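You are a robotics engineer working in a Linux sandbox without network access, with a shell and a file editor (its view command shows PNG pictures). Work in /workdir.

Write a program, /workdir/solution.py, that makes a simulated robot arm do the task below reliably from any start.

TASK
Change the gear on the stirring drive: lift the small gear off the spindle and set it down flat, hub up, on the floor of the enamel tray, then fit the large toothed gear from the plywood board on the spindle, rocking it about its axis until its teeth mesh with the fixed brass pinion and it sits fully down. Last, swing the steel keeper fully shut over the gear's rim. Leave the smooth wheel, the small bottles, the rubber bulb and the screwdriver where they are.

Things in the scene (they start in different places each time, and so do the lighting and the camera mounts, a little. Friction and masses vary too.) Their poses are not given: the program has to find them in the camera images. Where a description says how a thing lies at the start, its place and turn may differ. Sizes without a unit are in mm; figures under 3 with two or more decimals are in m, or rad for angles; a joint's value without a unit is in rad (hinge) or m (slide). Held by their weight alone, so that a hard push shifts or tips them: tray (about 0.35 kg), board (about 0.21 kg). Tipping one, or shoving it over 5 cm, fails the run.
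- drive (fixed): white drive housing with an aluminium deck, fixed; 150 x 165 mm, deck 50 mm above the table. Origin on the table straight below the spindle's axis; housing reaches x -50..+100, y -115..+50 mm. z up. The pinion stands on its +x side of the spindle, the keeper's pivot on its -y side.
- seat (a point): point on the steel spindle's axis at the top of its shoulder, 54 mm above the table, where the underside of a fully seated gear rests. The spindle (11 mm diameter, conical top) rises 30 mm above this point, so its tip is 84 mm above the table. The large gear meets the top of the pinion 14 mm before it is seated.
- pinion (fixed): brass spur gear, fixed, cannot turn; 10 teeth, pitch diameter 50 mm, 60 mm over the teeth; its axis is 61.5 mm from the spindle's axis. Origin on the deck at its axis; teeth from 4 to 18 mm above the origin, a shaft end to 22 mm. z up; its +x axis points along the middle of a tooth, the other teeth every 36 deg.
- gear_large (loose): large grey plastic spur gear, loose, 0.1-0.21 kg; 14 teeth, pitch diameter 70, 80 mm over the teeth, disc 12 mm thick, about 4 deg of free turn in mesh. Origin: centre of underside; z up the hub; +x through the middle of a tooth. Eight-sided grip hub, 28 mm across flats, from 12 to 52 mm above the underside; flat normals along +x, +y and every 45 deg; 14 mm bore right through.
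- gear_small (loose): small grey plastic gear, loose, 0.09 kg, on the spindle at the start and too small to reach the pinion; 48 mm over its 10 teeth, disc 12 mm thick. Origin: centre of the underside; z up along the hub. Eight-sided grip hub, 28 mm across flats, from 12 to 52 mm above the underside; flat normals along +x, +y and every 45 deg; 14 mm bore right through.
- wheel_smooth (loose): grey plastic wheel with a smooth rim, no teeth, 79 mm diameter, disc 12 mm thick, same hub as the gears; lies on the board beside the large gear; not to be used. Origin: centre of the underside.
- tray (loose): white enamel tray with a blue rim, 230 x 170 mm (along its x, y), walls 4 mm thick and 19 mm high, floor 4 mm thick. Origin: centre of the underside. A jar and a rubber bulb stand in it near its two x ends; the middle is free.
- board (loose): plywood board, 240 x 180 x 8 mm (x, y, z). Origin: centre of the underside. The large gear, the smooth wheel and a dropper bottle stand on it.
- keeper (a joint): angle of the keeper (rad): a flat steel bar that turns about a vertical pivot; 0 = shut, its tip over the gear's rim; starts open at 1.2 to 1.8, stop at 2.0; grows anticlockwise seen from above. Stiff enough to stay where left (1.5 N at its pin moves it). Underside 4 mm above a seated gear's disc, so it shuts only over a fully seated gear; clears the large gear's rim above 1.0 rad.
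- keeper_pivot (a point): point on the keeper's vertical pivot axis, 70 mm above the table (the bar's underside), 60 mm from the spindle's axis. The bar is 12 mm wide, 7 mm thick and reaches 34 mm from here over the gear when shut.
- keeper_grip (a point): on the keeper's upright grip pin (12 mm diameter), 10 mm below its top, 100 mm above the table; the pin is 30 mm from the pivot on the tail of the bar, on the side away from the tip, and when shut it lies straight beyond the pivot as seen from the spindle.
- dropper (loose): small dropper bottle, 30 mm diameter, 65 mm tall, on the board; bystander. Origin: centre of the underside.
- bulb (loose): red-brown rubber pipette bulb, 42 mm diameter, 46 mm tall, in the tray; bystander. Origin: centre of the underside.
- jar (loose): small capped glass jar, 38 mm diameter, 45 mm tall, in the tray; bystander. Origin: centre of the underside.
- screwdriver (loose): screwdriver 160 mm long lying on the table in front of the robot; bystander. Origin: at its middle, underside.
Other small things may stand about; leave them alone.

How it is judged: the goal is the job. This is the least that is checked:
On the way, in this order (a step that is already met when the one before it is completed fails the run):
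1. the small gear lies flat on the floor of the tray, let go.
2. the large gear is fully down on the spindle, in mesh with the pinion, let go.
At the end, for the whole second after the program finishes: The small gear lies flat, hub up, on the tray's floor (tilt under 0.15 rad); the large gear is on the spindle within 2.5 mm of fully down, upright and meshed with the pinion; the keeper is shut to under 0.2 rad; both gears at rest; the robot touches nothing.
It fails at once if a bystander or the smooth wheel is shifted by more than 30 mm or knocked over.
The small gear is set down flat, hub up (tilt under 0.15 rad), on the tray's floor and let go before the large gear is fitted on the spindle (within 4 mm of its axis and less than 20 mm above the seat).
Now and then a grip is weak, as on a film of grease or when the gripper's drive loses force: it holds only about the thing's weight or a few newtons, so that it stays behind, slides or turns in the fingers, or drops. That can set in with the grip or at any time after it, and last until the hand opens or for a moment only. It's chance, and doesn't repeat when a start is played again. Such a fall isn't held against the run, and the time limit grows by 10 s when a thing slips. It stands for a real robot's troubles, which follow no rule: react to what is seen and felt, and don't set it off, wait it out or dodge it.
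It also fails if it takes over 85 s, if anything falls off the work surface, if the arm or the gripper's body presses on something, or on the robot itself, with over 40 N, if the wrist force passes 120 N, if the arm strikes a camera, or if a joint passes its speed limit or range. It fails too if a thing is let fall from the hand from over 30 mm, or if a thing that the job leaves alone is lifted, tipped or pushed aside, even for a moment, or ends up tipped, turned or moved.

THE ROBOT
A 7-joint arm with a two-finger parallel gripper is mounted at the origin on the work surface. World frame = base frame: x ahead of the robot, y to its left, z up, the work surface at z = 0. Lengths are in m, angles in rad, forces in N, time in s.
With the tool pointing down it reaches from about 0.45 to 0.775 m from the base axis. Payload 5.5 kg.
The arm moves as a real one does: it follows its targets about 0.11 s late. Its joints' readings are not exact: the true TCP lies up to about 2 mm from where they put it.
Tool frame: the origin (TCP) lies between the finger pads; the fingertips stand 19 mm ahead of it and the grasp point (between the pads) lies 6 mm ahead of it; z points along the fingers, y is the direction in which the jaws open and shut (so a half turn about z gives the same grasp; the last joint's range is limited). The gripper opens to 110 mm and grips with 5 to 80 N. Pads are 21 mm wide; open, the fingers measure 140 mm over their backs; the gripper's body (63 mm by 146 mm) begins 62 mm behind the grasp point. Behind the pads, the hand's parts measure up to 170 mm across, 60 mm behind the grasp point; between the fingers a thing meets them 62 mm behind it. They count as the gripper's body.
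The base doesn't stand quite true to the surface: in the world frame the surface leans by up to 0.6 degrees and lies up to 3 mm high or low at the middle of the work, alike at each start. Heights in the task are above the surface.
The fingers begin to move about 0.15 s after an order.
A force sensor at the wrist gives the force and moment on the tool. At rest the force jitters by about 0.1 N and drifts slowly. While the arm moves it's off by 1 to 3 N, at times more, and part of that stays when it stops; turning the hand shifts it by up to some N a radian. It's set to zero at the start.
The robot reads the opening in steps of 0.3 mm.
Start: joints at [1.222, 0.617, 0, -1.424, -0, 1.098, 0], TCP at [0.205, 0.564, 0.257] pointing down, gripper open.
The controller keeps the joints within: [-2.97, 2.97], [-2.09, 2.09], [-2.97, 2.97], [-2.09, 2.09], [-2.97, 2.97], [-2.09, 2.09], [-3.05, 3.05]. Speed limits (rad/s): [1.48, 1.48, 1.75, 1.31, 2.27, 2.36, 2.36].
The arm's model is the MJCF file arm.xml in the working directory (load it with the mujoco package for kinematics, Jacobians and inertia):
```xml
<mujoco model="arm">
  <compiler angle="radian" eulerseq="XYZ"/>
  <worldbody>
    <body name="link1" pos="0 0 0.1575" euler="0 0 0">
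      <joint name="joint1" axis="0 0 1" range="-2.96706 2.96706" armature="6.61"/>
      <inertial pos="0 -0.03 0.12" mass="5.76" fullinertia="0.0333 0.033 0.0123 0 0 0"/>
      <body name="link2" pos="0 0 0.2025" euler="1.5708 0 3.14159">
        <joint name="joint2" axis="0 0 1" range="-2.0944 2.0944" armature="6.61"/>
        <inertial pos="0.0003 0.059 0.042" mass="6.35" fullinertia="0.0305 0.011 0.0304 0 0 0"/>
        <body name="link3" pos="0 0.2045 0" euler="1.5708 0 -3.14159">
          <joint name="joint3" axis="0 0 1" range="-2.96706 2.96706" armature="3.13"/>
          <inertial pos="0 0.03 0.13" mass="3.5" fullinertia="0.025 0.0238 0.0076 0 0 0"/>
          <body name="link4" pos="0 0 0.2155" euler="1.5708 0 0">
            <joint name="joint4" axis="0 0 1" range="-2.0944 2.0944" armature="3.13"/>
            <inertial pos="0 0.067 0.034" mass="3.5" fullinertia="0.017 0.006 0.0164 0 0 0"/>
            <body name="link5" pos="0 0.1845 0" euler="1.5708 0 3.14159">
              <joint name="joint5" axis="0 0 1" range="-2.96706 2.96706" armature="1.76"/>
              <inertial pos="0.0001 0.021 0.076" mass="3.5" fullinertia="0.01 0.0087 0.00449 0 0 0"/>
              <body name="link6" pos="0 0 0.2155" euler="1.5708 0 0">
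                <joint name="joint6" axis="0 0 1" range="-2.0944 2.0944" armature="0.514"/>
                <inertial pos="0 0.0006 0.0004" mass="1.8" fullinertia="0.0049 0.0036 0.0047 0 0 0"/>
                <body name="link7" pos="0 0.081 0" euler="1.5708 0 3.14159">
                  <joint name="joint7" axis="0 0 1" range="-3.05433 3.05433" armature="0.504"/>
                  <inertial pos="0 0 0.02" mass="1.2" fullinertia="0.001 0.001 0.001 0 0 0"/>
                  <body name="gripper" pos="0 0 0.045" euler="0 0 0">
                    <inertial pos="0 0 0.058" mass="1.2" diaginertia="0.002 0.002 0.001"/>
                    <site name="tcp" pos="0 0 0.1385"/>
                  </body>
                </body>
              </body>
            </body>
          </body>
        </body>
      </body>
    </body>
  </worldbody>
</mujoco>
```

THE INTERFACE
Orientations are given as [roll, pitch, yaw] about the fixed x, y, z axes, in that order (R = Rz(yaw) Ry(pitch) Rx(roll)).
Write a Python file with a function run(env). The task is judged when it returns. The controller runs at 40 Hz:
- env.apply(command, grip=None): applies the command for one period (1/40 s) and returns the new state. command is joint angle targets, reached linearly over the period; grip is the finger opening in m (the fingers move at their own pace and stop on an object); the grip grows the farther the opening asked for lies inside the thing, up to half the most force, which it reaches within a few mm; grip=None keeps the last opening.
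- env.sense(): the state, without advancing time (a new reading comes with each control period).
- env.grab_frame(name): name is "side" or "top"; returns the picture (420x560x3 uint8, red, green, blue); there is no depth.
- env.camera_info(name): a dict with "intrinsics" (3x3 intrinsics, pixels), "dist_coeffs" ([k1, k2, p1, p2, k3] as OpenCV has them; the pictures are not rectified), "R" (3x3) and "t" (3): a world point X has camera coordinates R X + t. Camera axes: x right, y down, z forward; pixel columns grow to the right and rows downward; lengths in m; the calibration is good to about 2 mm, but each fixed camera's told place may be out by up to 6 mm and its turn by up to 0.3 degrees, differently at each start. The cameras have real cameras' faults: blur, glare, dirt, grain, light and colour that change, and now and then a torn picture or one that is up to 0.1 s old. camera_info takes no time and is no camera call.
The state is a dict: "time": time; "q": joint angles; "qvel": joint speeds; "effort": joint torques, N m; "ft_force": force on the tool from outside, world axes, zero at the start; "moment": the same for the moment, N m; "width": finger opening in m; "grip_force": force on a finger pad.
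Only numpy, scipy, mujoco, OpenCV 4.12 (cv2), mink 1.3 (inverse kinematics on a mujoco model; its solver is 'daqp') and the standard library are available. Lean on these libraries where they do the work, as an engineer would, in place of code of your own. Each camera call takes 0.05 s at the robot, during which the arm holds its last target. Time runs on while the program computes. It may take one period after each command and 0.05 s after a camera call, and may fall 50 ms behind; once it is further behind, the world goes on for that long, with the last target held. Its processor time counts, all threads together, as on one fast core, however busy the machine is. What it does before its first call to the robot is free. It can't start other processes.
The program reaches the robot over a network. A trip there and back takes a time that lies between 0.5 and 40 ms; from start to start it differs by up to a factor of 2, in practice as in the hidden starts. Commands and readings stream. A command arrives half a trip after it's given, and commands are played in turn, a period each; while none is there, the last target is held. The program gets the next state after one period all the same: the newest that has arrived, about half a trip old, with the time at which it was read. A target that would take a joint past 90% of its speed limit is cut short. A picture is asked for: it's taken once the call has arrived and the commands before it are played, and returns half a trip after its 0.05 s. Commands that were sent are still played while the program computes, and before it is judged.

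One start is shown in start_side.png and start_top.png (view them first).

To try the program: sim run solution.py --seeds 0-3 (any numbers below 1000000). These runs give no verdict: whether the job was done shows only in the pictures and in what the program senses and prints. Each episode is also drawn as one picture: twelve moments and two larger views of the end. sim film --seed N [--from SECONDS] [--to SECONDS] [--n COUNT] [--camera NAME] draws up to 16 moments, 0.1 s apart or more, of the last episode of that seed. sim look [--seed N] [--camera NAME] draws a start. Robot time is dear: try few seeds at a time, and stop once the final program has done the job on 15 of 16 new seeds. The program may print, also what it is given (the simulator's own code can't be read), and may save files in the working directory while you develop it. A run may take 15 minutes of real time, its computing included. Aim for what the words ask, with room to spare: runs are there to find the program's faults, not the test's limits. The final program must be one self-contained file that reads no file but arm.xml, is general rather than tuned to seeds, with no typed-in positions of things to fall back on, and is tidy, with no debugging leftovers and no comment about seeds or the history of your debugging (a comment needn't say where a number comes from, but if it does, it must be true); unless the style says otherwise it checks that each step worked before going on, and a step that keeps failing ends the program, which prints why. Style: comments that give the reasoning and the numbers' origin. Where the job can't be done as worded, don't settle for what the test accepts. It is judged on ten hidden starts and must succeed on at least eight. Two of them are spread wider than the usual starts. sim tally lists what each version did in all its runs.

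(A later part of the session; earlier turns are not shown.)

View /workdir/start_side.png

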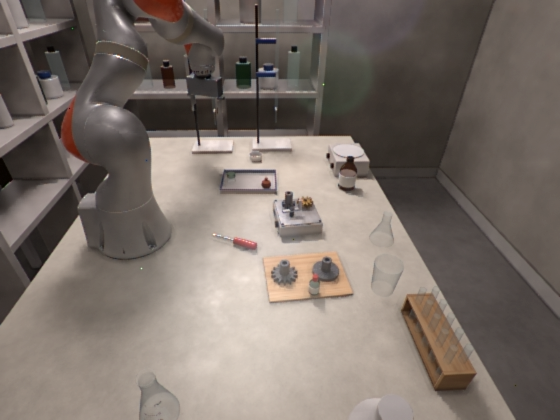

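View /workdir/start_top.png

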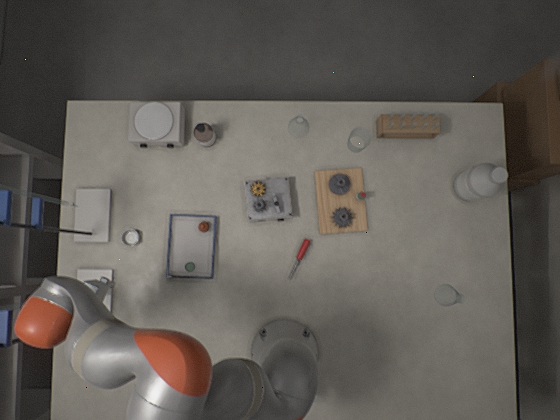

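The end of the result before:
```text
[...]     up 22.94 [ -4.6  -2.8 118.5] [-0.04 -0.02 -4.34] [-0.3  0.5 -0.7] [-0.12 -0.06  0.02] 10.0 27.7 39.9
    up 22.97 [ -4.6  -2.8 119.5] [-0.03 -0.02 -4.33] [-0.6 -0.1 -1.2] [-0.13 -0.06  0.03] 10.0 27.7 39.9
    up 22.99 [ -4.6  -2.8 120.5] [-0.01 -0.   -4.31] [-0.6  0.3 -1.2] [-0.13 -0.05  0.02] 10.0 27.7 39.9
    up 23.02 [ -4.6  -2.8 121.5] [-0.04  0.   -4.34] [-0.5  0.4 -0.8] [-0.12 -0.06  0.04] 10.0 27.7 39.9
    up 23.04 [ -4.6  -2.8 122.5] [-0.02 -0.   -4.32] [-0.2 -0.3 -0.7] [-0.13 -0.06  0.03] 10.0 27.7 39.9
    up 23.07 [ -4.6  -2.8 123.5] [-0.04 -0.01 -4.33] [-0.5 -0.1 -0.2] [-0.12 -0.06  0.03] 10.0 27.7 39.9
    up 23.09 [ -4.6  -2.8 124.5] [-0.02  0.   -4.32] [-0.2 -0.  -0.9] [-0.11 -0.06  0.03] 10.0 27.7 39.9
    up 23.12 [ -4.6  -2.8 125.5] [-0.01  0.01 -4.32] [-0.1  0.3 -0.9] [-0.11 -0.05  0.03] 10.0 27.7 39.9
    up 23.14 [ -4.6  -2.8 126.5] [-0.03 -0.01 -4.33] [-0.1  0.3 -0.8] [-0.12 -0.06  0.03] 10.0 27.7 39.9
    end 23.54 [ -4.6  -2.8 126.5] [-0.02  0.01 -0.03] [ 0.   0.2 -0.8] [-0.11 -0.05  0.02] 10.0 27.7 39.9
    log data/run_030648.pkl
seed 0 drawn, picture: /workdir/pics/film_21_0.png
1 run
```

View /workdir/pics/film_21_0.png

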